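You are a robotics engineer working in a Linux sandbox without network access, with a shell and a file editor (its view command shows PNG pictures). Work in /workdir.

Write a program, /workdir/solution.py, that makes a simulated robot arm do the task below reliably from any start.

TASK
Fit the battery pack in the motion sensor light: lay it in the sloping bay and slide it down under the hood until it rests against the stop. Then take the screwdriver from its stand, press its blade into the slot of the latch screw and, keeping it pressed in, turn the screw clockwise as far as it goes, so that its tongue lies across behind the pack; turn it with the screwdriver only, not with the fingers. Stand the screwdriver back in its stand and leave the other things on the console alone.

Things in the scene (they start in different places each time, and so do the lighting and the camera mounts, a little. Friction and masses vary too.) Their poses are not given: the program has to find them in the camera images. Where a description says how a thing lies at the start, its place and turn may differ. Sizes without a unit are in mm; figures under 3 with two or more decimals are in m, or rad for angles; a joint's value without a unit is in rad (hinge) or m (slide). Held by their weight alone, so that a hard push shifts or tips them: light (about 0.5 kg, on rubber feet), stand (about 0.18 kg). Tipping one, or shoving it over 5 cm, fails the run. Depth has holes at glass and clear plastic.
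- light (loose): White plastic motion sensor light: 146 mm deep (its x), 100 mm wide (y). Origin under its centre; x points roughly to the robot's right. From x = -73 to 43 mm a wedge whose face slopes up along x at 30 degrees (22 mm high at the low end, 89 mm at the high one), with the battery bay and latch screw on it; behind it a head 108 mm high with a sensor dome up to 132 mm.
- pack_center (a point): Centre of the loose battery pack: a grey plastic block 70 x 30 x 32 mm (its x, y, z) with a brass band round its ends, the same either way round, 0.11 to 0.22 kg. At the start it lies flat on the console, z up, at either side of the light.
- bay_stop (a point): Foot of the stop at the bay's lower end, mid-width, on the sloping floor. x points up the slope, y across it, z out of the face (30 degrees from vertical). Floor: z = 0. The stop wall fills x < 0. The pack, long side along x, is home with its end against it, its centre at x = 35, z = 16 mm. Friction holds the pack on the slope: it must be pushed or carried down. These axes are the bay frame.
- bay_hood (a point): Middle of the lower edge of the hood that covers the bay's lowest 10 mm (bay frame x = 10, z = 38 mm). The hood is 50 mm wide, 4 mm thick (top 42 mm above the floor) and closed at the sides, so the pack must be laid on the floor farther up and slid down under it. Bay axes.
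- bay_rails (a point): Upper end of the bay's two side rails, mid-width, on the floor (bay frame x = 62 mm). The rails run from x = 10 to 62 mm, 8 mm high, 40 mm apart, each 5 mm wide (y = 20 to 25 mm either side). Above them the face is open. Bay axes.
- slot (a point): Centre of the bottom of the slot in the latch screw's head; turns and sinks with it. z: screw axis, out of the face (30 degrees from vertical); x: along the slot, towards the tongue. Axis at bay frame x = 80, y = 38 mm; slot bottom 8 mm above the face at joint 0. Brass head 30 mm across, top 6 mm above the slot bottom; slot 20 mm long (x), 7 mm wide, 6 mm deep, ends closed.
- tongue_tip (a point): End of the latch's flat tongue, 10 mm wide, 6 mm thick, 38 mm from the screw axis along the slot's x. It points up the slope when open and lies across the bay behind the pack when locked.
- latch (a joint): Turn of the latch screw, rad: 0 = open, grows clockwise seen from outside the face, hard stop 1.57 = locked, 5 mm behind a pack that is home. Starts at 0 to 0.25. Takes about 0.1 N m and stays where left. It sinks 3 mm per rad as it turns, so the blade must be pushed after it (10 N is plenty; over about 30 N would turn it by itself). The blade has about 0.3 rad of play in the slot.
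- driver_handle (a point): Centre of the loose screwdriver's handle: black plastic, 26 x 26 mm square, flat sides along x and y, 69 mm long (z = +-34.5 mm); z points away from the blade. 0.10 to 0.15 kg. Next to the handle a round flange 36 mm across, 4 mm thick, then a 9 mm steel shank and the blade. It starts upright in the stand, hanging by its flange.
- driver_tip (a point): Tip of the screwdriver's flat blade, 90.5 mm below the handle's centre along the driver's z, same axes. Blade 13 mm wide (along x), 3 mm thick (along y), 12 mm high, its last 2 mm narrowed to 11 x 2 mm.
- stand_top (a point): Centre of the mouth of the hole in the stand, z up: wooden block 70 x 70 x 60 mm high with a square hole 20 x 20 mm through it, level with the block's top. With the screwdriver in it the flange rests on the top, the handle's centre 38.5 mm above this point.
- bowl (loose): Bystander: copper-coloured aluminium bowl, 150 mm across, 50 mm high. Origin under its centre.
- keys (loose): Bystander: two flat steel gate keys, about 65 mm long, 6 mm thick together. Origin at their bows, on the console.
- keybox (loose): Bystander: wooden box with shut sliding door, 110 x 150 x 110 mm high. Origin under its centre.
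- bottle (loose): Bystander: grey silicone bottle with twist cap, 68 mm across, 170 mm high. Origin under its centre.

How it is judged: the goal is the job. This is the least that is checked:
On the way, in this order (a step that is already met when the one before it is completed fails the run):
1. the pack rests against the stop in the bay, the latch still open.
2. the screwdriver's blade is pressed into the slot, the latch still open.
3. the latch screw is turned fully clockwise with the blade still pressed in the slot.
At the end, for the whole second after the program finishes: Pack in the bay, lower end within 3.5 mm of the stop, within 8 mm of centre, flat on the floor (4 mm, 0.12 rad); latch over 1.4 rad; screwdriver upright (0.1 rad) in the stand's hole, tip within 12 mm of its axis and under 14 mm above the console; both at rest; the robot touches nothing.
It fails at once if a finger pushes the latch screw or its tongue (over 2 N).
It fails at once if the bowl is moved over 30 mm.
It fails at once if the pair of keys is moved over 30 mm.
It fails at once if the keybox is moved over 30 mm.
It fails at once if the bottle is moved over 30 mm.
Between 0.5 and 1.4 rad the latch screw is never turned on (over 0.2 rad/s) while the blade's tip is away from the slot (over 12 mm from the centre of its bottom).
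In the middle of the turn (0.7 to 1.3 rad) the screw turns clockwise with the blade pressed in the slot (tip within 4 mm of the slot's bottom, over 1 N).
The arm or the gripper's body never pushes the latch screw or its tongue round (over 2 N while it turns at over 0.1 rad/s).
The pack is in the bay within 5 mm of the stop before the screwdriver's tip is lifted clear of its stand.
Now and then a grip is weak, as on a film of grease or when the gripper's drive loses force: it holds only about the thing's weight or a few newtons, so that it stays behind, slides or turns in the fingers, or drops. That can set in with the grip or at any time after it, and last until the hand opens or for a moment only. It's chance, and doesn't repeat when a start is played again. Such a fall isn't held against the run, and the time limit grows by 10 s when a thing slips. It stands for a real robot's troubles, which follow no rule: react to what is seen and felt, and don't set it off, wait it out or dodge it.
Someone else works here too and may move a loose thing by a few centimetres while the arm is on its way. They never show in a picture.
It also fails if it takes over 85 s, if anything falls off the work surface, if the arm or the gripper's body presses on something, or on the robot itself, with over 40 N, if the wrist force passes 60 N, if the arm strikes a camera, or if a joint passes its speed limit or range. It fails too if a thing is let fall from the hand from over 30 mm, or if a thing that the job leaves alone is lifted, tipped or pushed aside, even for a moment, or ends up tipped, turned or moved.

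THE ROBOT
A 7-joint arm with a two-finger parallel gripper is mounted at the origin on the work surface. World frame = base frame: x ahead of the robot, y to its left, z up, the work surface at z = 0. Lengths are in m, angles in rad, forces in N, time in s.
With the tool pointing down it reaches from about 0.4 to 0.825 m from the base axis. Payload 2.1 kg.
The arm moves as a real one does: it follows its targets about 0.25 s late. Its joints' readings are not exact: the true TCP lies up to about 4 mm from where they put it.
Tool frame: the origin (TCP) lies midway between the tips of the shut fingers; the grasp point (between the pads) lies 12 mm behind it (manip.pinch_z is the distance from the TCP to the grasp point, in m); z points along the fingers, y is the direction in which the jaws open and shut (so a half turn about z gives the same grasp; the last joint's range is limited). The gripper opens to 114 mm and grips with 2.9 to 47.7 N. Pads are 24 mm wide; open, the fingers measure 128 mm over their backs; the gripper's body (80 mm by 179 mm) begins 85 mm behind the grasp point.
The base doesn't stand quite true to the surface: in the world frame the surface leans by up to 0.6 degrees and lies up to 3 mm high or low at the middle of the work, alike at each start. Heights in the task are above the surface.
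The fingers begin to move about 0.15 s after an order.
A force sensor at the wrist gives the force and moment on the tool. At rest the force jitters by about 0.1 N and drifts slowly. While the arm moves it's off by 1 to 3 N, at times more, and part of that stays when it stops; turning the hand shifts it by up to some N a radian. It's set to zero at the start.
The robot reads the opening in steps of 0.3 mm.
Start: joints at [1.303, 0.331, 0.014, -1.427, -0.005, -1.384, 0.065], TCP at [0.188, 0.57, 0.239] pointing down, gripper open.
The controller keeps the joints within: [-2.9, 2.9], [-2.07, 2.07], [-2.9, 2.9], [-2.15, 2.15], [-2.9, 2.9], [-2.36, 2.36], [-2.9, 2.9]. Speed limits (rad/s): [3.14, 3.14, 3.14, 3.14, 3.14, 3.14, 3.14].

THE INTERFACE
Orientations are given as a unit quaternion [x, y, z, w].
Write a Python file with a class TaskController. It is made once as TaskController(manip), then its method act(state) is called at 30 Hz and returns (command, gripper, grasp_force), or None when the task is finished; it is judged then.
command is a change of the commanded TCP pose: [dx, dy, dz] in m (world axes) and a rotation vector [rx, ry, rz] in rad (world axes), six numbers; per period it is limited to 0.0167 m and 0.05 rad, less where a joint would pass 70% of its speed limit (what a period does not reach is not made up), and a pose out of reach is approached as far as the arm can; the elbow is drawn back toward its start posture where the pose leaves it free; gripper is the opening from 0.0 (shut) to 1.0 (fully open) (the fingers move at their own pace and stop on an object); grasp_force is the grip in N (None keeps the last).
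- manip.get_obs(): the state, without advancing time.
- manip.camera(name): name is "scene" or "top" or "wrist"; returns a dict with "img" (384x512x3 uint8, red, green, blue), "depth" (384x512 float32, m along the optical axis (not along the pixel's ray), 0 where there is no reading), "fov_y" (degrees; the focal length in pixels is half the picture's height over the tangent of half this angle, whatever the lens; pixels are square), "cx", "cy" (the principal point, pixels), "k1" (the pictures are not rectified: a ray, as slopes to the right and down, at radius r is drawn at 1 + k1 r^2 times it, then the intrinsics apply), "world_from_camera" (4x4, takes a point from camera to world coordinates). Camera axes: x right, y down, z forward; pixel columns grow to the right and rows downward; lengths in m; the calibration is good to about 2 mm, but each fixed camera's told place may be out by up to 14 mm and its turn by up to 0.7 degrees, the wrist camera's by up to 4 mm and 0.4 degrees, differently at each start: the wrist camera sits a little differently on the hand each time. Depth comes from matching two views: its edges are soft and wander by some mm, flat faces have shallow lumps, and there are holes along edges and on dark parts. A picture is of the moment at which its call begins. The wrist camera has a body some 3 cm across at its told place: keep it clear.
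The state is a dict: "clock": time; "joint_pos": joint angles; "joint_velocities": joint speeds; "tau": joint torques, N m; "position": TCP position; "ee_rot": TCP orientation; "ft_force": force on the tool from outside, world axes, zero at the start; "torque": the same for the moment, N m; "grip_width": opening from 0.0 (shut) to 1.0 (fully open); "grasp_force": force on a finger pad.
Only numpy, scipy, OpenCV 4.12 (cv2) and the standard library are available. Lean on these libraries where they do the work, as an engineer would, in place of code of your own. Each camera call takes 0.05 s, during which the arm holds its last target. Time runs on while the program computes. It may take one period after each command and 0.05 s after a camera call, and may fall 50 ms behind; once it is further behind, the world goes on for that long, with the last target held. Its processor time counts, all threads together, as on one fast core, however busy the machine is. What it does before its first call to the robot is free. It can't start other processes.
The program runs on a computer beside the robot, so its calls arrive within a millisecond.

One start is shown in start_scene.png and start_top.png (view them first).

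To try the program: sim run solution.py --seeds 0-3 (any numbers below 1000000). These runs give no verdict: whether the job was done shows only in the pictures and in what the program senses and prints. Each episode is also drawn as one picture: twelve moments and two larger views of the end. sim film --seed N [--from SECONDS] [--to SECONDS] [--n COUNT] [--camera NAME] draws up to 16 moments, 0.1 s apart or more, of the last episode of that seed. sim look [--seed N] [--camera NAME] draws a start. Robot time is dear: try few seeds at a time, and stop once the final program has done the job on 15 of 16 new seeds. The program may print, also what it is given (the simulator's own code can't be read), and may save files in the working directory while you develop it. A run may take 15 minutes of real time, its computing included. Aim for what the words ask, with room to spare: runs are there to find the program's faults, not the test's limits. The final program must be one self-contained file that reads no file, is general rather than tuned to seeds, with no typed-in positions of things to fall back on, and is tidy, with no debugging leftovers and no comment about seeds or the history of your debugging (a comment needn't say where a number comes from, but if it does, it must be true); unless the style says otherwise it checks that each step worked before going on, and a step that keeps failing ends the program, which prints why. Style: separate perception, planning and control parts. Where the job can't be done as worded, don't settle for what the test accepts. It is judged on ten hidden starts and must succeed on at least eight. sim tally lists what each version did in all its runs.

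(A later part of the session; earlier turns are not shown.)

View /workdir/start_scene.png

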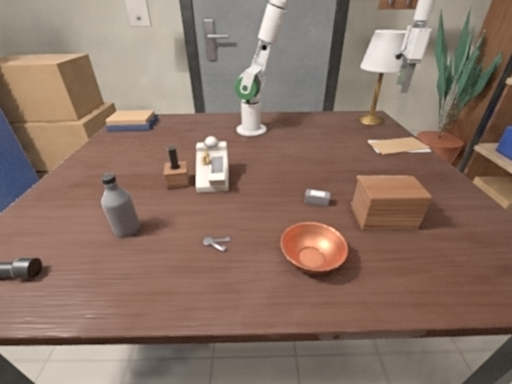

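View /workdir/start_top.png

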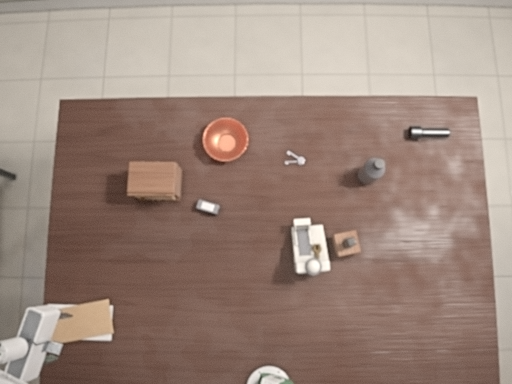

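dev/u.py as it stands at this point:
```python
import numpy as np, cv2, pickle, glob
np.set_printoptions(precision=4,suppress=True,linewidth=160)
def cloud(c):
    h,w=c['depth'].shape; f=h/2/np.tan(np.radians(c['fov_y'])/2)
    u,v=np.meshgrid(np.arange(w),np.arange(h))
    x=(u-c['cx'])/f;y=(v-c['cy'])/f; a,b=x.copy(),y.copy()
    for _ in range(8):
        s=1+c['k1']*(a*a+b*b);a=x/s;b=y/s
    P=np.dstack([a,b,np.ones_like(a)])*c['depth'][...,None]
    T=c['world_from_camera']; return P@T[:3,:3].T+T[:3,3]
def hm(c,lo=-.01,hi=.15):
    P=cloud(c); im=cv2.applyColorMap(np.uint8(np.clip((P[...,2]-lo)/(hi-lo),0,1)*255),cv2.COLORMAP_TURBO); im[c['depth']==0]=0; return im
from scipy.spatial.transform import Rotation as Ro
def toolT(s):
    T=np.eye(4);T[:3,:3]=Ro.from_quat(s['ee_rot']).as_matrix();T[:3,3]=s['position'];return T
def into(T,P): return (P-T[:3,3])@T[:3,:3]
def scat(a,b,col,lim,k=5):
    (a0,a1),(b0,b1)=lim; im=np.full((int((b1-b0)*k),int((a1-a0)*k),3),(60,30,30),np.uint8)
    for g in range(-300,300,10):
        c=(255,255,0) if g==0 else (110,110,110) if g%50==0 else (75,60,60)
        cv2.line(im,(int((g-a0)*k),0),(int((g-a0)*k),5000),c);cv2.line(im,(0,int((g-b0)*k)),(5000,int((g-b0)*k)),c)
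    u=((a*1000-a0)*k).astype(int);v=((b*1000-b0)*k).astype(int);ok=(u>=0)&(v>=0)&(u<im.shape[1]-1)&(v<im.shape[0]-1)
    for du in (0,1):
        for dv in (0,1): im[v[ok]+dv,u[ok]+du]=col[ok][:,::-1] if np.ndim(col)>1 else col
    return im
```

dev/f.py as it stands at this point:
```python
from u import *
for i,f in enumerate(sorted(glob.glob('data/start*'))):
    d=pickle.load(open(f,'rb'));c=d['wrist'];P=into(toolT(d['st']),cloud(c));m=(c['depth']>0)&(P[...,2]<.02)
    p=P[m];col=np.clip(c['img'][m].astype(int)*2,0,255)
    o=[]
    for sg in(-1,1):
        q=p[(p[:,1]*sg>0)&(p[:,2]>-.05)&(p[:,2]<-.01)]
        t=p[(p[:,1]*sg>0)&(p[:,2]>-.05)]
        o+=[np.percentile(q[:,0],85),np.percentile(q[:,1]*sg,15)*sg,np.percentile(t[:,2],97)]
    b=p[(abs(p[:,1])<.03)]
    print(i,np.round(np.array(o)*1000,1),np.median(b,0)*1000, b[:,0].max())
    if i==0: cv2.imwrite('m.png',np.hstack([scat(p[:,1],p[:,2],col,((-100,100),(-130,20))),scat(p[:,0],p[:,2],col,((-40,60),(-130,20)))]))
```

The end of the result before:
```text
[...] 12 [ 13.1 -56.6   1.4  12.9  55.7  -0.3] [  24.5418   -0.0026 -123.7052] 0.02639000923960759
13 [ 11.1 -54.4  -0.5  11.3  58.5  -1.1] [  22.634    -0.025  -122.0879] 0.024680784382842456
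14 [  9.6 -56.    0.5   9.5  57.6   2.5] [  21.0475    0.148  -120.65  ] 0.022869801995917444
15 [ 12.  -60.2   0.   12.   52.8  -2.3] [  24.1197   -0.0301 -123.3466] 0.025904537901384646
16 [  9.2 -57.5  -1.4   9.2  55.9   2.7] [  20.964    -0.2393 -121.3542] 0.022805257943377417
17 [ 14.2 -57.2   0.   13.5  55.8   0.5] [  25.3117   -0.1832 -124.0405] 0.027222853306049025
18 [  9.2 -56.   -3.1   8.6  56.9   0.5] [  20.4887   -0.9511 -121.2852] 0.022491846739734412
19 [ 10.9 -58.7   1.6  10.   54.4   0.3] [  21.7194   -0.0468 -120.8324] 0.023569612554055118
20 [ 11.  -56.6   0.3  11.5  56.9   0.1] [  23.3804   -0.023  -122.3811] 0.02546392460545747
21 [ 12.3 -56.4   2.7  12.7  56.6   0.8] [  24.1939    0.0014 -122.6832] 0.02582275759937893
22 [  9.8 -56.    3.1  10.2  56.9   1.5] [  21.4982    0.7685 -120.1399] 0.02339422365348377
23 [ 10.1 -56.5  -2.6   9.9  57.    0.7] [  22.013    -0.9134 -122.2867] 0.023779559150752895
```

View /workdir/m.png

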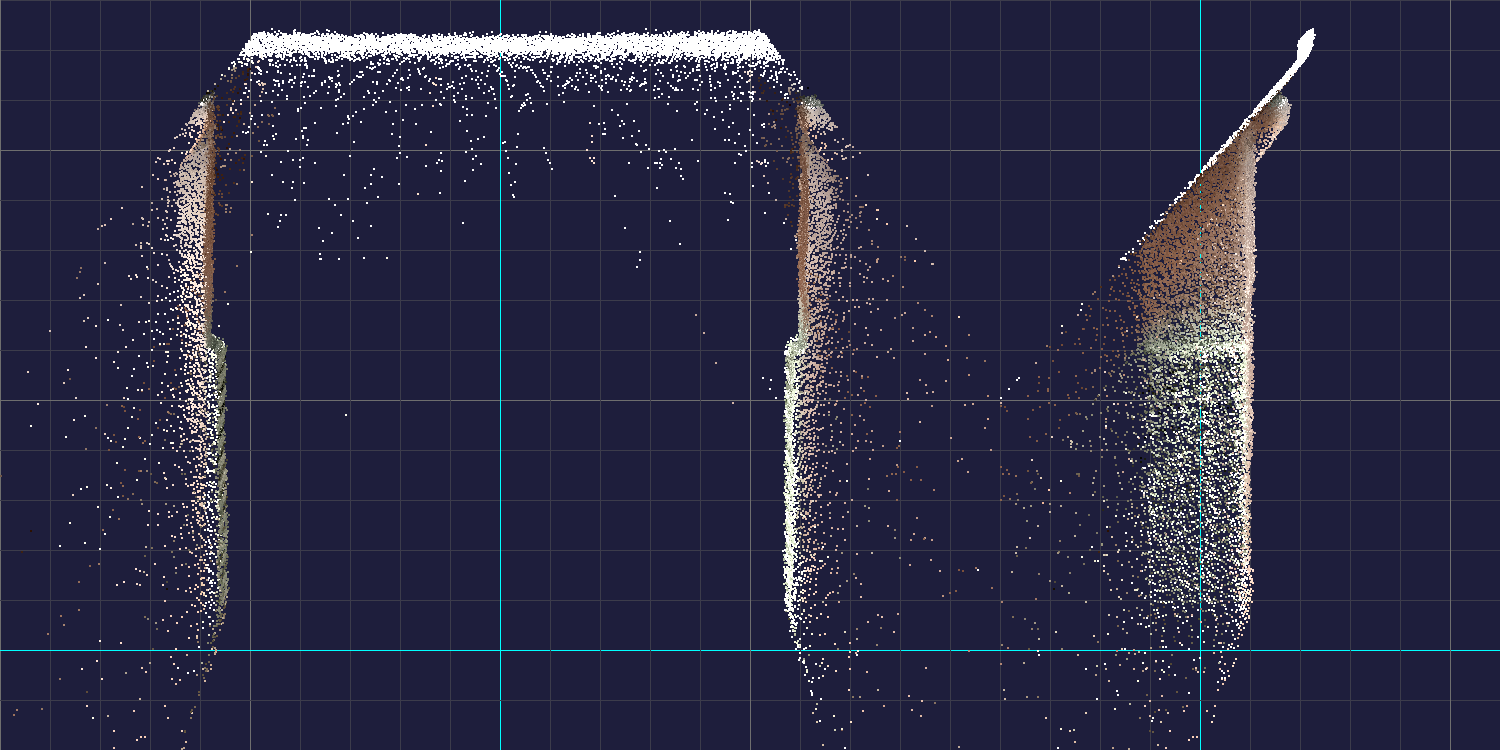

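```bash
cd /workdir; cat > dev/l.py <<'E'
from u import *
log,pics=pickle.load(open('data/explore.pkl','rb'))
def plane(p):
    m=np.ones(len(p),bool)
    for th in (.01,.005,.003,.002,.002):
        c=p[m].mean(0);n=np.linalg.svd(p[m]-c,full_matrices=False)[2][2];n*=np.sign(n[2]);m=abs((p-c)@n)<th
    return c,n,((p[m]-c)@n).std()
ps=[];cs=[]
for i,(s,c) in enumerate(pics):
    P=cloud(c);ok=c['depth']>0
    t=P[ok&(abs(P[...,2])<.012)&(c['depth']<.55)][::7];cc,n,sd=plane(t)
    print(i,'table',n,'z at .55,0:',round(cc[2]-(n[0]*(.55-cc[0])+n[1]*(0-cc[1]))/n[2],4),round(sd,4))
    if i in(3,4,5,6,7,8,9,2):
        T=np.eye(4);T[:3,:3]=Ro.from_euler('z',np.pi-.47).as_matrix();T[:3,3]=[.552,.04,0]
        L=into(T,P);m=ok&(abs(L[...,0])<.11)&(abs(L[...,1])<.07)&(L[...,2]<.14)&(into(toolT(s),P)[...,2]>.03)
        f=m&(L[...,0]>-.05)&(L[...,0]<.03)&(abs(L[...,2]-.022-(L[...,0]+.073)*.577)<.008)&(abs(L[...,1])<.045)
        cc,n,sd=plane(P[f]);print('   face yaw',np.degrees(np.arctan2(n[1],n[0])).round(2),'tilt',np.degrees(np.arccos(n[2])).round(2),round(sd,4))
        if i in (3,4): ps.append(L[m]);cs.append(c['img'][m])
cv2.imwrite('m.png',np.vstack([np.hstack([scat(p[:,0],p[:,1],col,((-100,100),(-70,70)),4),scat(p[:,0],-p[:,2],col,((-100,100),(-135,5)),4)]) for p,col in zip(ps,cs)]))
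E
python3 dev/l.py
```

View /workdir/m.png

```text
0 table [0.0019 0.0004 1.    ] z at .55,0: 0.001 0.0008
1 table [0.0028 0.0015 1.    ] z at .55,0: 0.001 0.0007
2 table [0.0016 0.0005 1.    ] z at .55,0: 0.0013 0.0008
   face yaw -26.75 tilt 30.39 0.0008
3 table [-0.0015  0.0004  1.    ] z at .55,0: 0.0026 0.0008
   face yaw -26.62 tilt 29.99 0.0008
4 table [-0.0025  0.0048  1.    ] z at .55,0: 0.0035 0.0008
   face yaw -26.22 tilt 29.73 0.0007
5 table [-0.0023  0.0046  1.    ] z at .55,0: 0.0036 0.0008
   face yaw -26.4 tilt 29.63 0.0007
6 table [-0.003   0.0049  1.    ] z at .55,0: 0.0037 0.0009
   face yaw -26.22 tilt 29.77 0.0008
7 table [-0.0067  0.011   0.9999] z at .55,0: 0.0026 0.0009
   face yaw -25.73 tilt 29.32 0.0008
8 table [-0.0033  0.0052  1.    ] z at .55,0: 0.0038 0.0009
   face yaw -26.29 tilt 29.75 0.0008
9 table [0.004 0.009 1.   ] z at .55,0: 0.0028 0.0008
   face yaw -25.51 tilt 30.08 0.0008
10 table [-0.0045  0.003   1.    ] z at .55,0: 0.0043 0.0008
11 table [-0.0045  0.003   1.    ] z at .55,0: 0.0042 0.0007
12 table [-0.0024  0.0016  1.    ] z at .55,0: 0.0036 0.0008
```

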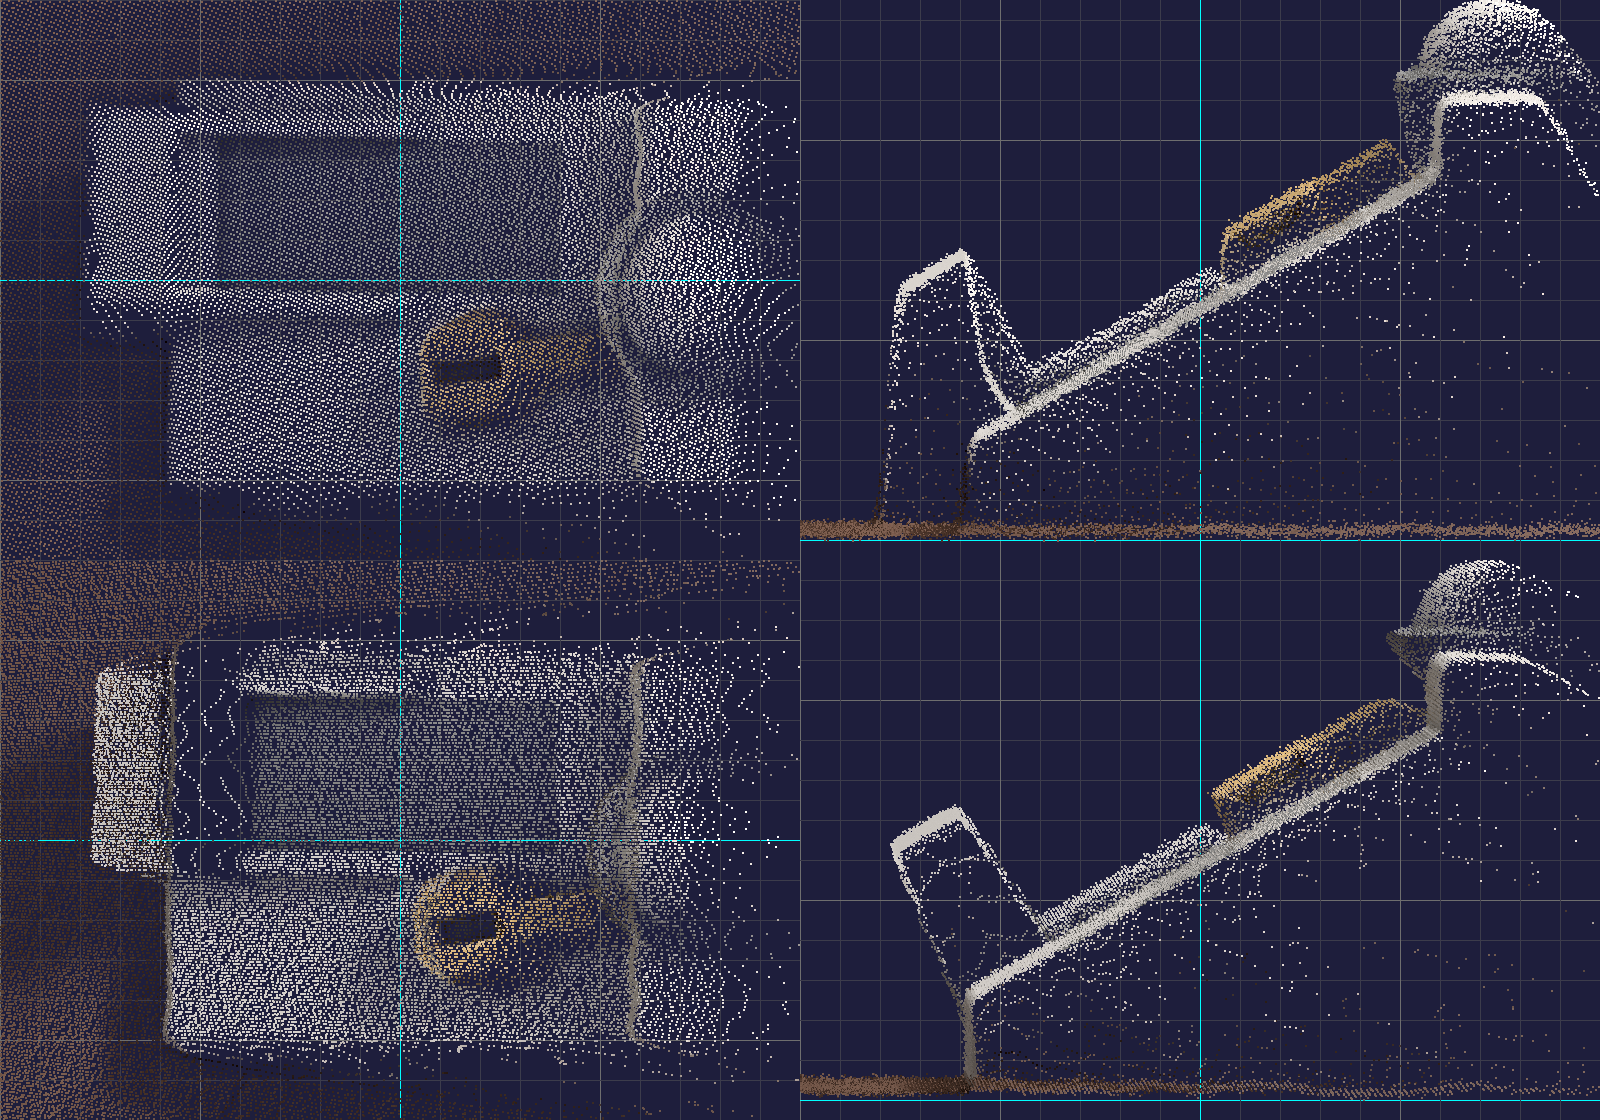

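```bash
cd /workdir; mkdir -p src; cat > src/a_head.py <<'E'
"""Fit the battery pack in the sensor light and lock its latch with the screwdriver.

Parts: geometry, perception (pictures to poses), planning (poses to grasps and paths),
control (paths to commands) and the job that strings them together.
Poses are 4 x 4 matrices; units are m, rad, N and s.
"""
from dataclasses import dataclass
from functools import lru_cache
from itertools import product

import cv2
import numpy as np
from scipy import ndimage
from scipy.optimize import least_squares
from scipy.spatial.transform import Rotation

cv2.setNumThreads(1)

# ======================================================================================
# Geometry
# ======================================================================================

X, Y, Z = np.eye(3)


def shift(x=0.0, y=0.0, z=0.0):
    pose = np.eye(4)
    pose[:3, 3] = x, y, z
    return pose


def turn(axis, angle):
    pose = np.eye(4)
    pose[:3, :3] = Rotation.from_rotvec(axis * angle).as_matrix()
    return pose


def unit(v):
    return v / np.linalg.norm(v, axis=-1, keepdims=True)


def frame(origin, z, x):
    """Pose with the given z axis, and its x axis as near to `x` as that allows."""
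    y = unit(np.cross(z, x))
    pose = shift(*origin)
    pose[:3, :3] = np.column_stack([np.cross(y, unit(z)), y, unit(z)])
    return pose


def inv(pose):
    return np.linalg.inv(pose)


def to_world(pose, points):
    return points @ pose[:3, :3].T + pose[:3, 3]


def to_local(pose, points):
    return (points - pose[:3, 3]) @ pose[:3, :3]


def difference(a, b):
    """Translation and rotation vector, in world axes, that take pose a to pose b."""
    return b[:3, 3] - a[:3, 3], Rotation.from_matrix(b[:3, :3] @ a[:3, :3].T).as_rotvec()


def apart(a, b):
    return np.linalg.norm(a[:3, 3] - b[:3, 3])


def box(x, y, z):
    """Axis-aligned box from its three ranges, as an array of its low and high corners."""
    return np.array([x, y, z], float).T


def box_distance(points, bounds):
    """Signed distance from points to a box, negative inside."""
    out = np.maximum(bounds[0] - points, points - bounds[1])
    outside = np.maximum(out, 0)
    deepest = np.maximum(np.maximum(out[..., 0], out[..., 1]), out[..., 2])
    return np.sqrt(np.einsum("...i,...i", outside, outside)) + np.minimum(deepest, 0)


def box_surface(bounds, step=0.006):
    axes = [np.linspace(lo, hi, int((hi - lo) / step) + 2) for lo, hi in bounds.T]
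    points = np.stack(np.meshgrid(*axes), -1).reshape(-1, 3)
    return points[box_distance(points, bounds) > -1e-6]


# The light. Bay frame: origin at the foot of the stop, x up the slope, z out of the face.
SLOPE = np.radians(30)
LIGHT_FROM_BAY = shift(-0.062, -0.016, 0.0284) @ turn(Y, -SLOPE)
BAY_FROM_LIGHT = inv(LIGHT_FROM_BAY)
LIGHT_BODY = box((-0.073, 0.073), (-0.05, 0.05), (0, 0.108))
LIGHT_TOP = [box((0.043, 0.073), (-0.05, 0.05), (0, 0.108)),          # head
             box((0.033, 0.083), (-0.025, 0.025), (0.108, 0.116)),    # rim of the dome
             box((0.040, 0.076), (-0.018, 0.018), (0.108, 0.132))]    # dome
BAY_PARTS = [box((-0.011, 0), (-0.025, 0.025), (0, 0.042)),           # stop
             box((0, 0.010), (-0.025, 0.025), (0.038, 0.042)),        # hood
             box((0, 0.010), (0.020, 0.025), (0, 0.042)),
             box((0, 0.010), (-0.025, -0.020), (0, 0.042)),
             box((0, 0.062), (0.020, 0.025), (0, 0.008)),             # rails
             box((0, 0.062), (-0.025, -0.020), (0, 0.008)),
             box((0.065, 0.119), (0.023, 0.053), (0, 0.014))]         # open latch
SCREW_XY = np.array([0.080, 0.038])
SLOT_BOTTOM, SLOT_DEPTH, SINK_PER_RAD = 0.008, 0.006, 0.003
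LATCH_LOCKED, BLADE_PLAY = 1.57, 0.3

# The pack, in a frame at its centre.
PACK_LENGTH, PACK_WIDTH, PACK_HEIGHT = 0.070, 0.030, 0.032
PACK_BOX = np.outer([-0.5, 0.5], [PACK_LENGTH, PACK_WIDTH, PACK_HEIGHT])

# The screwdriver, in a frame at its tip with z towards the handle; the stand, at its mouth.
BLADE_WIDTH, BLADE_THICKNESS, BLADE_HEIGHT = 0.013, 0.003, 0.012
FLANGE_Z, FLANGE_RADIUS = (0.052, 0.056), 0.018
HANDLE_WIDTH, DRIVER_LENGTH = 0.026, 0.125
DRIVER_BOXES = [box((-0.006, 0.006), (-0.006, 0.006), (0, FLANGE_Z[0])),
                box((-0.018, 0.018), (-0.018, 0.018), FLANGE_Z),
                box((-0.013, 0.013), (-0.013, 0.013), (FLANGE_Z[1], DRIVER_LENGTH))]
STAND_WIDTH, STAND_HEIGHT = 0.070, 0.060
STAND_BOX = box((-0.035, 0.035), (-0.035, 0.035), (-STAND_HEIGHT, 0))

# The hand, in the tool frame. The wrist camera is on its +x side.
FULL_OPENING = 0.114
FINGER_HALF_WIDTH, FINGER_THICKNESS = 0.012, 0.008
FINGER_EDGE = 0.0107    # x at which depth pictures show the fingers' near edge, on average
HAND_BOXES = [box((-0.040, 0.040), (-0.090, 0.090), (-0.340, -0.097)),    # body and wrist
              box((0.040, 0.095), (-0.022, 0.022), (-0.260, -0.160))]     # camera
DOWN = turn(X, np.pi)


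def light_distance(bay, points):
    """Approximate signed distance from world points to the light."""
    in_bay = to_local(bay, points)
    in_light = to_world(LIGHT_FROM_BAY, in_bay)
    wedge = np.maximum(box_distance(in_light, LIGHT_BODY), in_bay[..., 2])
    return np.min([wedge] + [box_distance(in_light, part) for part in LIGHT_TOP]
                  + [box_distance(in_bay, part) for part in BAY_PARTS], axis=0)


def light_surface():
    """Points on the light, in the bay frame."""
    body = to_world(BAY_FROM_LIGHT, box_surface(LIGHT_BODY, 0.008))
    face = box_surface(box((-0.012, 0.121), (-0.034, 0.066), (-0.001, 0)), 0.008)
    top = [to_world(BAY_FROM_LIGHT, box_surface(part, 0.008)) for part in LIGHT_TOP]
    return np.vstack([body[body[:, 2] < 0], face[face[:, 2] == 0], *top,
                      *map(box_surface, BAY_PARTS)])


LIGHT_SURFACE = light_surface()


E
cat > src/b_perc.py <<'E'
# ======================================================================================
# Perception
# ======================================================================================


@lru_cache
def pixel_rays(shape, focal, cx, cy, k1):
    """Undistorted ray (x, y, 1) of every pixel."""
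    pixels = np.mgrid[:shape[0], :shape[1]][::-1].reshape(2, -1).T.astype(np.float32)
    matrix = np.array([[focal, 0, cx], [0, focal, cy], [0, 0, 1]])
    slopes = cv2.undistortPoints(pixels[:, None], matrix, np.array([k1, 0, 0, 0]))
    return np.dstack([slopes.reshape(*shape, 2), np.ones(shape, np.float32)])


def fit_plane(points, tolerances, start=None):
    """Point and upward normal of a plane, refitted to the points within each tolerance."""
    keep = np.ones(len(points), bool) if start is None else start
    for tolerance in tolerances:
        if keep.sum() < 10:
            return None
        centre = points[keep].mean(0)
        normal = np.linalg.eigh(np.cov(points[keep].T))[1][:, 0]
        keep = np.abs((points - centre) @ normal) < tolerance
    return centre, normal * np.sign(normal[2])


def blobs(mask, least=20):
    """Connected parts of a mask, the largest first."""
    count, labels, stats, _ = cv2.connectedComponentsWithStats(mask.astype(np.uint8))
    areas = stats[:, cv2.CC_STAT_AREA]
    return [labels == i for i in sorted(range(1, count), key=lambda i: -areas[i])[:6]
            if areas[i] >= least]


def morph(mask, operation, size):
    kernel = np.ones((size, size), np.uint8)
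    return cv2.morphologyEx(mask.astype(np.uint8), operation, kernel) > 0


def fit_rectangle(points, origin, normal):
    """Pose (x along the longer side), length and width of a flat rectangular patch."""
    plane = frame(origin, normal, X if abs(normal[0]) < 0.9 else Y)
    flat = to_local(plane, points)[:, :2]

    def sides(angle):
        along = flat @ turn(Z, angle)[:2, :2]
        low, high = np.percentile(along, [2, 98], axis=0)
        return (low + high) / 2, (high - low) / 0.96

    rough = np.radians(cv2.minAreaRect(flat.astype(np.float32))[2])
    angles = rough + np.radians(np.arange(-8, 9, 2))
    curve = np.polyfit(angles - rough, [sides(a)[1].sum() for a in angles], 2)
    angle = rough + (np.clip(-curve[1] / (2 * curve[0]), -0.14, 0.14) if curve[0] > 0 else 0)
    centre, size = sides(angle)
    pose = plane @ turn(Z, angle) @ shift(*centre)
    return (pose, *size) if size[0] >= size[1] else (pose @ turn(Z, np.pi / 2), *size[::-1])


class View:
    """One picture as a coloured point cloud, with heights above the console."""

    def __init__(self, shot, tool=None, opening=0.0, camera_error=np.zeros(3)):
        self.image, self.depth, self.tool = shot["img"], shot["depth"], tool
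        self.focal = self.depth.shape[0] / 2 / np.tan(np.radians(shot["fov_y"]) / 2)
        self.principal, self.k1 = np.array([shot["cx"], shot["cy"]]), shot["k1"]
        self.rays = pixel_rays(self.depth.shape, self.focal, *self.principal, self.k1)
        self.camera = np.array(shot["world_from_camera"])
        self.valid = self.depth > 0
        if tool is not None:
            self.camera[:3, 3] -= tool[:3, :3] @ camera_error
        in_camera = self.rays * self.depth[..., None]
        self.points = cv2.transform(in_camera, self.camera[:3])
        hsv = cv2.cvtColor(self.image, cv2.COLOR_RGB2HSV)
        self.hue, self.saturation, self.value = cv2.split(hsv)
        self.grey = self.saturation < 55
        self.scene = self.valid.copy()
        if tool is not None:
            self.in_tool = cv2.transform(in_camera, (inv(tool) @ self.camera)[:3])
            self.scene &= ~self._hand(opening)
        self.console = self._console()
        self.height = self.coordinate(self.console, 2)

    def _hand(self, opening):
        x, y, z = cv2.split(self.in_tool)
        fingers = (np.abs(x) < 0.016) & (np.abs(y) > opening / 2 - 0.002) & (z < 0.004)
        fingers &= np.abs(y) < opening / 2 + 0.016
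        return morph(self.valid & (fingers | (self.depth < 0.125)), cv2.MORPH_DILATE, 5)

    def _console(self):
        points = self.points[::6, ::6][self.scene[::6, ::6]].astype(float)
        points = points[np.abs(points[:, 2]) < 0.04]
        level = np.abs(points[:, 2] - np.median(points[:, 2])) < 0.01 if len(points) else None
        near = self.tool is not None
        plane = fit_plane(points, (0.005, 0.003, 0.002) if near else (0.015, 0.01, 0.01), level)
        return np.eye(4) if plane is None else frame(*plane, X)

    def coordinate(self, pose, axis):
        """Each pixel's coordinate along one axis of a pose."""
        return cv2.transform(self.points, inv(pose)[axis:axis + 1])

    def within(self, point, radius):
        dx, dy = self.points[..., 0] - point[0], self.points[..., 1] - point[1]
        return self.scene & (dx * dx + dy * dy < radius * radius)

    def between(self, low, high):
        return self.scene & (self.height > low) & (self.height < high)

    def on_plane(self, mask, origin, normal):
        """Where the rays of the masked pixels meet a plane."""
        rays, eye = self.rays[mask] @ self.camera[:3, :3].T, self.camera[:3, 3]
        return eye + rays * ((origin - eye) @ normal / (rays @ normal))[:, None]

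    def project(self, points):
        local = to_local(self.camera, points)
        slopes = local[..., :2] / local[..., 2:]
        stretch = 1 + self.k1 * (slopes ** 2).sum(-1, keepdims=True)
        return slopes * stretch * self.focal + self.principal

    def normals(self, mask, span=4):
        """Unit surface normals at the masked pixels, facing the camera."""
        rows, cols = np.nonzero(mask)
        rows = rows.clip(span, mask.shape[0] - span - 1)
        cols = cols.clip(span, mask.shape[1] - span - 1)
        weight = cv2.blur(self.valid.astype(np.float32), (3, 3))[..., None]
        smooth = cv2.blur(self.points * self.valid[..., None], (3, 3)) / (weight + 1e-9)
        down = smooth[rows + span, cols] - smooth[rows - span, cols]
        right = smooth[rows, cols + span] - smooth[rows, cols - span]
        return unit(np.cross(down, right) + 1e-12)

    def smooth(self):
        """Pixels that are not part of the ramps which depth shows at silhouettes."""
        depth = cv2.medianBlur(self.depth, 3)
        step = cv2.morphologyEx(depth, cv2.MORPH_GRADIENT, np.ones((3, 3), np.uint8))
        return step < 9 * depth / self.focal


def wrist_camera_error(view):
    """Error of the wrist camera's told place, in tool axes, from where it shows the fingers."""
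    points = view.in_tool[view.valid]
    pads = points[(points[:, 2] > -0.05) & (points[:, 2] < -0.01)]
    left, right = pads[pads[:, 1] < 0], pads[pads[:, 1] > 0]
    edge = (np.percentile(left[:, 0], 85) + np.percentile(right[:, 0], 85)) / 2
    middle = (np.percentile(left[:, 1], 85) + np.percentile(right[:, 1], 15)) / 2
    return np.array([edge - FINGER_EDGE, middle, 0.0])


# ---- The overhead camera: rough places -------------------------------------------------


def workspace(view):
    radius = np.hypot(view.points[..., 0], view.points[..., 1])
    overhang = morph(view.between(0.2, 2.0), cv2.MORPH_DILATE, 9)
    return view.scene & (radius > 0.25) & (radius < 0.88) & ~overhang


def densest(view, mask, size, least):
    """Centre of the square of this size that the mask fills best, if it fills enough."""
    if not mask.any():
        return None
    pixels = size * view.focal / np.median(view.depth[mask])
    fill = cv2.GaussianBlur(mask.astype(np.float32), (0, 0), pixels / 3)
    row, col = np.unravel_index(fill.argmax(), fill.shape)
    if fill[row, col] < least:
        return None
    rows, cols = np.nonzero(mask)
    return view.points[mask][np.hypot(rows - row, cols - col) < 0.8 * pixels].mean(0)


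def spot_light(view):
    """Rough bay frame, from the light's dome and the slope of its face."""
    pale = workspace(view) & view.grey
    for blob in sorted(blobs(pale & view.between(0.045, 0.15), 100),
                       key=lambda b: -(view.value[b].astype(float) ** 3).sum()):
        dome = blob & (view.height > np.percentile(view.height[blob], 88))
        top = view.points[dome].mean(0)
        face = view.within(top, 0.105) & ~view.within(top, 0.04) & blob
        plane = fit_plane(view.points[face].astype(float), (0.015, 0.01, 0.008))
        if plane is not None and abs(np.arccos(plane[1][2]) - SLOPE) < 0.25:
            foot = top - Z * view.height[dome].mean()
            return frame(foot, Z, -plane[1]) @ shift(-0.058) @ LIGHT_FROM_BAY
    return None


def spot_stand(view):
    wood = workspace(view) & ~view.grey & view.between(0.05, 0.072)
    return densest(view, wood, STAND_WIDTH, 0.2)


def spot_pack(view, bay):
    mask = workspace(view) & view.grey & view.between(0.015, 0.045) & (view.value > 70)
    mask[mask] = light_distance(bay, view.points[mask]) > 0.014
    return densest(view, mask, 0.04, 0.3)


def obstacle_points(view, cell=0.007):
    """Thinned-out points of everything that stands on the console."""
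    mask = view.between(0.004 if view.tool is not None else 0.02, 0.2)
    if view.tool is not None:
        mask &= view.smooth() & view.within(view.tool[:3, 3], 0.3)
        mask = morph(mask, cv2.MORPH_OPEN, 2)
    else:
        mask &= workspace(view)
    points = view.points[::2, ::2][mask[::2, ::2]].astype(float)
    keys = np.floor(points / cell).astype(np.int64) @ [1, 1 << 12, 1 << 24]
    return points[np.unique(keys, return_index=True)[1]]


# ---- The wrist camera: exact poses -----------------------------------------------------


def find_face(view, near):
    """Point and normal of the light's sloping face."""
    mask = view.within(near, 0.11) & view.grey & view.between(0.022, 0.092)
    mask[1::2] = mask[:, 1::2] = False
    points, normals = view.points[mask].astype(float), view.normals(mask)
    sloping = np.abs(normals[:, 2] - np.cos(SLOPE)) < 0.06
    if sloping.sum() < 100:
        return None
    normal = unit(np.median(normals[sloping], axis=0))
    points = points[normals @ normal > 0.97]
    if len(points) < 100:
        return None
    level = points @ normal
    # The tops of the hood and of a pack in the bay have the same slope, but lie higher.
    lowest = np.abs(level - np.percentile(level, 20)) < 0.004
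    plane = fit_plane(points, (0.003, 0.002, 0.0015, 0.0015), lowest)
    if plane is None or abs(np.arccos(plane[1] @ view.console[:3, 2]) - SLOPE) > 0.05:
        return None
    return plane


def find_light(view, near):
    """Bay frame and latch angle, from the face and the dark slot in the brass screw."""
    plane = find_face(view, near)
    if plane is None:
        return None
    face = frame(*plane, view.console[:3, 2])
    brass = (view.hue > 15) & (view.hue < 33) & (view.saturation > 70) & (view.value > 60)
    above = view.coordinate(face, 2)
    screw = brass & view.within(near, 0.12) & view.between(0.055, 0.11)
    screw = blobs(screw & (above > 0.003) & (above < 0.018), 150)
    if not screw:
        return None
    outline = np.zeros(brass.shape, np.uint8)
    cv2.fillConvexPoly(outline, cv2.convexHull(cv2.findNonZero(screw[0].astype(np.uint8))), 1)
    bright = np.median(view.value[screw[0]])
    for slot in blobs((outline > 0) & (view.value < 0.5 * bright), 30):
        half_way = shift(z=SLOT_BOTTOM + SLOT_DEPTH / 2 - 0.001)
        flat = to_local(face, view.on_plane(slot, (face @ half_way)[:3, 3], plane[1]))[:, :2]
        spread, axes = np.linalg.eigh(np.cov(flat.T))
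        width, length = np.sqrt(12 * spread)
        if 0.0025 < width < 0.010 and 0.014 < length < 0.024:
            latch = (np.pi / 4 - np.arctan2(axes[1, 1], axes[0, 1])) % np.pi - np.pi / 4
            return face @ shift(*(flat.mean(0) - SCREW_XY)), latch
    return None


def upper_face(view, mask):
    """The flat face of a blob that looks most nearly up: its pose, length, width and pixels."""
    inner = morph(mask, cv2.MORPH_ERODE, 5)
    if inner.sum() < 60:
        return None
    points, normals = view.points[inner].astype(float), view.normals(inner, 3)
    trials = normals[::len(normals) // 40 + 1]
    support = (normals @ trials.T > 0.97).sum(0) * np.clip(trials[:, 2], 0, 1) ** 2
    plane = fit_plane(points, (0.003, 0.002, 0.0015), normals @ trials[support.argmax()] > 0.97)
    if plane is None:
        return None
    level = view.coordinate(frame(*plane, np.ones(3)), 2)
    face = morph(mask & (np.abs(level) < 0.003), cv2.MORPH_CLOSE, 3)
    face = blobs(morph(face, cv2.MORPH_OPEN, 3), 60)
    return (*fit_rectangle(view.on_plane(face[0], *plane), *plane), face[0]) if face else None


def find_pack(view, near, bay):
    """Pose of the pack, lying on the console or on the light."""
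    mask = view.within(near, 0.2) & view.grey & view.between(0.012, 0.125)
    mask[mask] = light_distance(bay, view.points[mask]) > 0.006
    for blob in blobs(morph(mask & view.smooth(), cv2.MORPH_OPEN, 3), 200):
        face = upper_face(view, morph(blob, cv2.MORPH_DILATE, 5) & mask)
        if face is None:
            continue
        top, length, width, _ = face
        if not (0.045 < length < 0.078 and 0.022 < width < 0.038):
            continue
        if length < 0.064:
            # Only the hood may hide a part of it; then the upper end tells where it is.
            if np.abs(to_local(bay, top[:3, 3]) - [0.045, 0, PACK_HEIGHT]).max() > 0.016:
                continue
            upward = np.sign(top[:3, 0] @ bay[:3, 0])
            top = top @ shift(upward * (length - PACK_LENGTH) / 2)
        if top[:3, 2] @ view.console[:3, 2] > np.cos(0.06):
            top = frame(top[:3, 3], view.console[:3, 2], top[:3, 0])
        return top @ shift(z=-PACK_HEIGHT / 2)
    return None


def find_held_pack(view, expected):
    """Pose in the tool frame of the pack between the fingers."""
    mask = view.valid & (np.abs(view.in_tool[..., 1]) < 0.009) & (view.depth > 0.12)
    mask[mask] = box_distance(to_local(expected, view.in_tool[mask]), PACK_BOX) < 0.03
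    if mask.sum() < 300:
        return None
    points = view.in_tool[mask].astype(float)
    normals = view.normals(mask) @ view.tool[:3, :3]
    upward = normals @ expected[:3, 2] > 0.7
    if upward.sum() < 200:
        return None
    upward &= normals @ unit(np.median(normals[upward], axis=0)) > 0.97
    plane = fit_plane(points, (0.003, 0.002, 0.0015), upward)
    if plane is None:
        return None
    normal = plane[1] * [1, 0, 1] * np.sign(plane[1] @ expected[:3, 2])
    top = frame(plane[0] * [1, 0, 1], normal, expected[:3, 0])
    local = to_local(top, points)
    low, high = np.percentile(local[np.abs(local[:, 2]) < 0.002, 0], [0.5, 99.5])
    if not 0.055 < high - low < 0.078:
        return None
    return top @ shift(high - PACK_LENGTH / 2, 0, -PACK_HEIGHT / 2)


def find_stand(view, near):
    """Pose of the mouth of the stand's hole."""
    top = view.within(near, 0.11) & ~view.grey & view.between(0.055, 0.065)
    for blob in blobs(morph(morph(top, cv2.MORPH_CLOSE, 3), cv2.MORPH_OPEN, 5), 800):
        up = view.console[:3, 2]
        origin = view.console[:3, 3] + up * np.median(view.height[blob & top])
        corners = to_local(view.console, view.on_plane(blob, origin, up))
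        centre, size, angle = cv2.minAreaRect(corners[:, :2].astype(np.float32))
        if np.abs(np.subtract(size, STAND_WIDTH)).max() < 0.006:
            return view.console @ shift(*centre, corners[0, 2]) @ turn(Z, np.radians(angle))
    return None


def find_standing_driver(view, stand):
    """Pose of the screwdriver in its stand, up to quarter turns, from the handle's top."""
    level = view.coordinate(stand, 2) - (DRIVER_LENGTH - FLANGE_Z[0])
    top = view.within(stand[:3, 3], 0.032) & (np.abs(level) < 0.004)
    top = blobs(morph(morph(top, cv2.MORPH_CLOSE, 5), cv2.MORPH_OPEN, 3), 300)
    if not top:
        return None
    origin, up = (stand @ shift(z=DRIVER_LENGTH - FLANGE_Z[0]))[:3, 3], stand[:3, 2]
    pose, length, width = fit_rectangle(view.on_plane(top[0], origin, up), origin, up)
    return pose @ shift(z=-DRIVER_LENGTH) if width > 0.019 and length < 0.033 else None


E
cat > dev/t1.py <<'E'
from u import *
import time
exec(open('src/a_head.py').read()+open('src/b_perc.py').read())
ims=[]
for i,f in enumerate(sorted(glob.glob('data/start*'))):
    d=pickle.load(open(f,'rb'));t=time.time();v=View(d['top']);b=spot_light(v);s=spot_stand(v);p=spot_pack(v,b);o=obstacle_points(v);t=time.time()-t
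    w=View(d['wrist'],toolT(d['st']),.114)
    L=b@BAY_FROM_LIGHT
    print(i,L[:2,3],round(np.hypot(*L[:2,3]),3),np.degrees(np.arctan2(-L[1,0],-L[0,0])).round(),s,p,len(o),round(t,3),wrist_camera_error(w)*1000)
    im=v.image[...,::-1].copy()
    for q,c in((s,(0,255,0)),(p,(0,0,255))): cv2.circle(im,tuple(v.project(q).round().astype(int)),3,c,-1)
    cv2.polylines(im,[v.project(to_world(L,np.array([[-.073,-.05,.022],[-.073,.05,.022],[.073,.05,.108],[.073,-.05,.108]]))).round().astype(int)],True,(255,0,0))
    ims.append(im[90:340,70:454])
cv2.imwrite('m.png',np.vstack([np.hstack(ims[i:i+4]) for i in range(0,24,4)]))
log,pics=pickle.load(open('data/explore.pkl','rb'))
d=pickle.load(open('data/start_000.pkl','rb'));e=wrist_camera_error(View(d['wrist'],toolT(d['st']),.114))
v=View(d['top']);b=spot_light(v);s=spot_stand(v);p=spot_pack(v,b)
def sh(T): return None if T is None else (T[:3,3]*1000).round(1).tolist()+[np.degrees(np.arctan2(T[1,0],T[0,0])).round(1).item()]
for i,(st,c) in enumerate(pics):
    t=time.time();v=View(c,toolT(st),st['grip_width']*.114,e);t1=time.time()
    l=find_light(v,(b@BAY_FROM_LIGHT)[:3,3]);t2=time.time();S=find_stand(v,s);D=None if S is None else find_standing_driver(v,S);t3=time.time();P=find_pack(v,p,b);t4=time.time()
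    print(i,l and (sh(l[0]@shift(.08,.038,.008)),round(l[1],3)),sh(S),sh(D),sh(P),np.diff([t,t1,t2,t3,t4]).round(3))
E
python3 dev/t1.py
```

View /workdir/m.png

```text
0 [0.5501 0.0501] 0.552 -20.0 [0.4151 0.2321 0.0645] [ 0.447  -0.2189  0.0332] 1355 0.043 [-1.6534  1.0487  0.    ]
1 [0.6186 0.0243] 0.619 18.0 [0.5027 0.1756 0.0514] [ 0.5661 -0.2464  0.0131] 1322 0.019 [-0.8623 -2.7187  0.    ]
2 [0.6356 0.0329] 0.636 -19.0 [0.6089 0.284  0.064 ] [ 0.5705 -0.2261  0.035 ] 1212 0.019 [-2.4758  0.5531  0.    ]
3 [ 0.5534 -0.1033] 0.563 5.0 [0.5134 0.2116 0.0622] [ 0.582  -0.2567  0.0362] 1346 0.017 [ 0.9867 -0.0108  0.    ]
4 [ 0.6138 -0.0899] 0.62 -19.0 [0.3808 0.2872 0.0467] [ 0.5532 -0.1969  0.0188] 1316 0.016 [1.6399 0.0501 0.    ]
5 [ 0.5808 -0.0712] 0.585 -13.0 [ 0.3885 -0.1581  0.0613] [0.4199 0.3166 0.0263] 1308 0.017 [2.9964 0.8648 0.    ]
6 [0.6228 0.065 ] 0.626 -8.0 [ 0.5821 -0.2016  0.0649] [0.4771 0.3372 0.0218] 1306 0.017 [0.3277 0.9634 0.    ]
7 [ 0.619  -0.1044] 0.628 -14.0 [0.4581 0.3478 0.0551] [ 0.5217 -0.1875  0.0269] 1334 0.02 [ 0.3211 -1.0507  0.    ]
8 [ 0.5018 -0.0009] 0.502 14.0 [ 0.3969 -0.2746  0.0689] [0.5726 0.3513 0.0321] 1308 0.024 [-0.1812 -1.3054  0.    ]
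9 [ 0.6221 -0.02  ] 0.622 10.0 [ 0.5148 -0.3232  0.0566] [0.5857 0.1829 0.0223] 1318 0.017 [0.4428 1.572  0.    ]
10 [0.5844 0.0018] 0.584 -22.0 [0.4702 0.2123 0.0534] [ 0.5426 -0.2801  0.0212] 1356 0.017 [-1.9121 -2.6403  0.    ]
11 [ 0.6027 -0.1097] 0.613 -15.0 [ 0.6039 -0.3381  0.0598] [0.5098 0.3259 0.0193] 1266 0.017 [-2.8951  1.0145  0.    ]
12 [0.6256 0.0589] 0.628 -22.0 [0.3702 0.3332 0.0482] [ 0.4784 -0.3147  0.0183] 1403 0.018 [ 2.2708 -0.458   0.    ]
13 [ 0.6388 -0.0078] 0.639 -7.0 [0.3654 0.3    0.068 ] [ 0.5264 -0.1692  0.0384] 1290 0.017 [0.5168 2.009  0.    ]
14 [0.6163 0.0097] 0.616 10.0 [ 0.5457 -0.2076  0.0553] [0.4176 0.1874 0.0169] 1171 0.018 [-1.1727  0.8059  0.    ]
15 [ 0.5798 -0.0585] 0.583 -37.0 [ 0.4525 -0.1406  0.0673] [0.476  0.219  0.0305] 1308 0.023 [ 1.2612 -3.6849  0.    ]
16 [ 0.6206 -0.0021] 0.621 -8.0 [0.5342 0.2099 0.0483] [ 0.4606 -0.3913  0.0236] 1352 0.017 [-1.4876 -0.7843  0.    ]
17 [ 0.524  -0.1117] 0.536 0.0 [ 0.4204 -0.3645  0.0642] [0.3406 0.3586 0.0302] 1347 0.018 [ 3.1432 -0.7128  0.    ]
18 [0.592  0.0409] 0.593 -20.0 [ 0.4119 -0.3698  0.0563] [0.4105 0.185  0.0244] 1249 0.017 [-1.8119  0.4833  0.    ]
19 [ 0.5534 -0.0898] 0.561 -26.0 [ 0.4904 -0.221   0.054 ] [0.3814 0.3514 0.0218] 1341 0.017 [-0.2611 -2.1819  0.    ]
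20 [ 0.5148 -0.0987] 0.524 -5.0 [ 0.4766 -0.2412  0.0762] [0.4038 0.2849 0.0341] 1397 0.017 [0.581 0.14  0.   ]
21 [0.6191 0.0466] 0.621 -22.0 [ 0.5853 -0.217   0.0708] [0.3869 0.217  0.0376] 1366 0.017 [1.8075 0.1085 0.    ]
22 [ 0.5861 -0.0136] 0.586 -3.0 [ 0.4562 -0.2558  0.0638] [0.5112 0.1567 0.031 ] 1357 0.018 [-0.6889  0.4265  0.    ]
23 [ 0.6357 -0.0521] 0.638 -17.0 [0.4871 0.215  0.0569] [ 0.5354 -0.3741  0.0287] 1262 0.018 [-0.6907  0.256   0.    ]
0 None [405.4, 239.4, 61.2, 41.4] [406.4, 239.5, 9.2, 152.4] None [0.005 0.009 0.006 0.003]
1 None [405.8, 239.4, 61.1, 40.8] [406.4, 239.5, 9.1, 153.1] None [0.005 0.008 0.006 0.003]
2 None [406.3, 239.9, 61.3, 40.0] [407.1, 240.0, 9.3, 153.9] None [0.004 0.008 0.006 0.003]
3 ([527.0, 29.3, 77.9, 153.8], np.float64(0.106)) None None [442.7, -214.5, 18.4, 48.9] [0.004 0.009 0.001 0.01 ]
4 ([527.1, 29.2, 78.4, 153.4], np.float64(0.112)) None None None [0.004 0.01  0.002 0.003]
5 ([526.9, 29.2, 78.6, 153.4], np.float64(0.11)) None None None [0.005 0.01  0.002 0.002]
6 ([527.2, 29.6, 78.6, 153.6], np.float64(0.146)) [412.8, 236.6, 60.8, 41.4] None None [0.004 0.009 0.004 0.009]
7 ([529.9, 28.8, 77.1, 153.6], np.float64(0.127)) [413.5, 233.8, 58.6, 41.4] None None [0.004 0.009 0.004 0.002]
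8 ([527.3, 29.5, 78.6, 153.4], np.float64(0.103)) None None None [0.004 0.009 0.001 0.009]
9 ([526.4, 26.7, 78.7, 153.4], np.float64(0.106)) [411.2, 234.5, 61.6, 43.5] None None [0.004 0.009 0.004 0.003]
10 None None None [445.1, -218.3, 20.5, 49.3] [0.004 0.008 0.001 0.011]
11 None None None [444.9, -218.9, 20.4, 49.3] [0.005 0.004 0.001 0.012]
12 None None None None [0.004 0.009 0.001 0.01 ]
```

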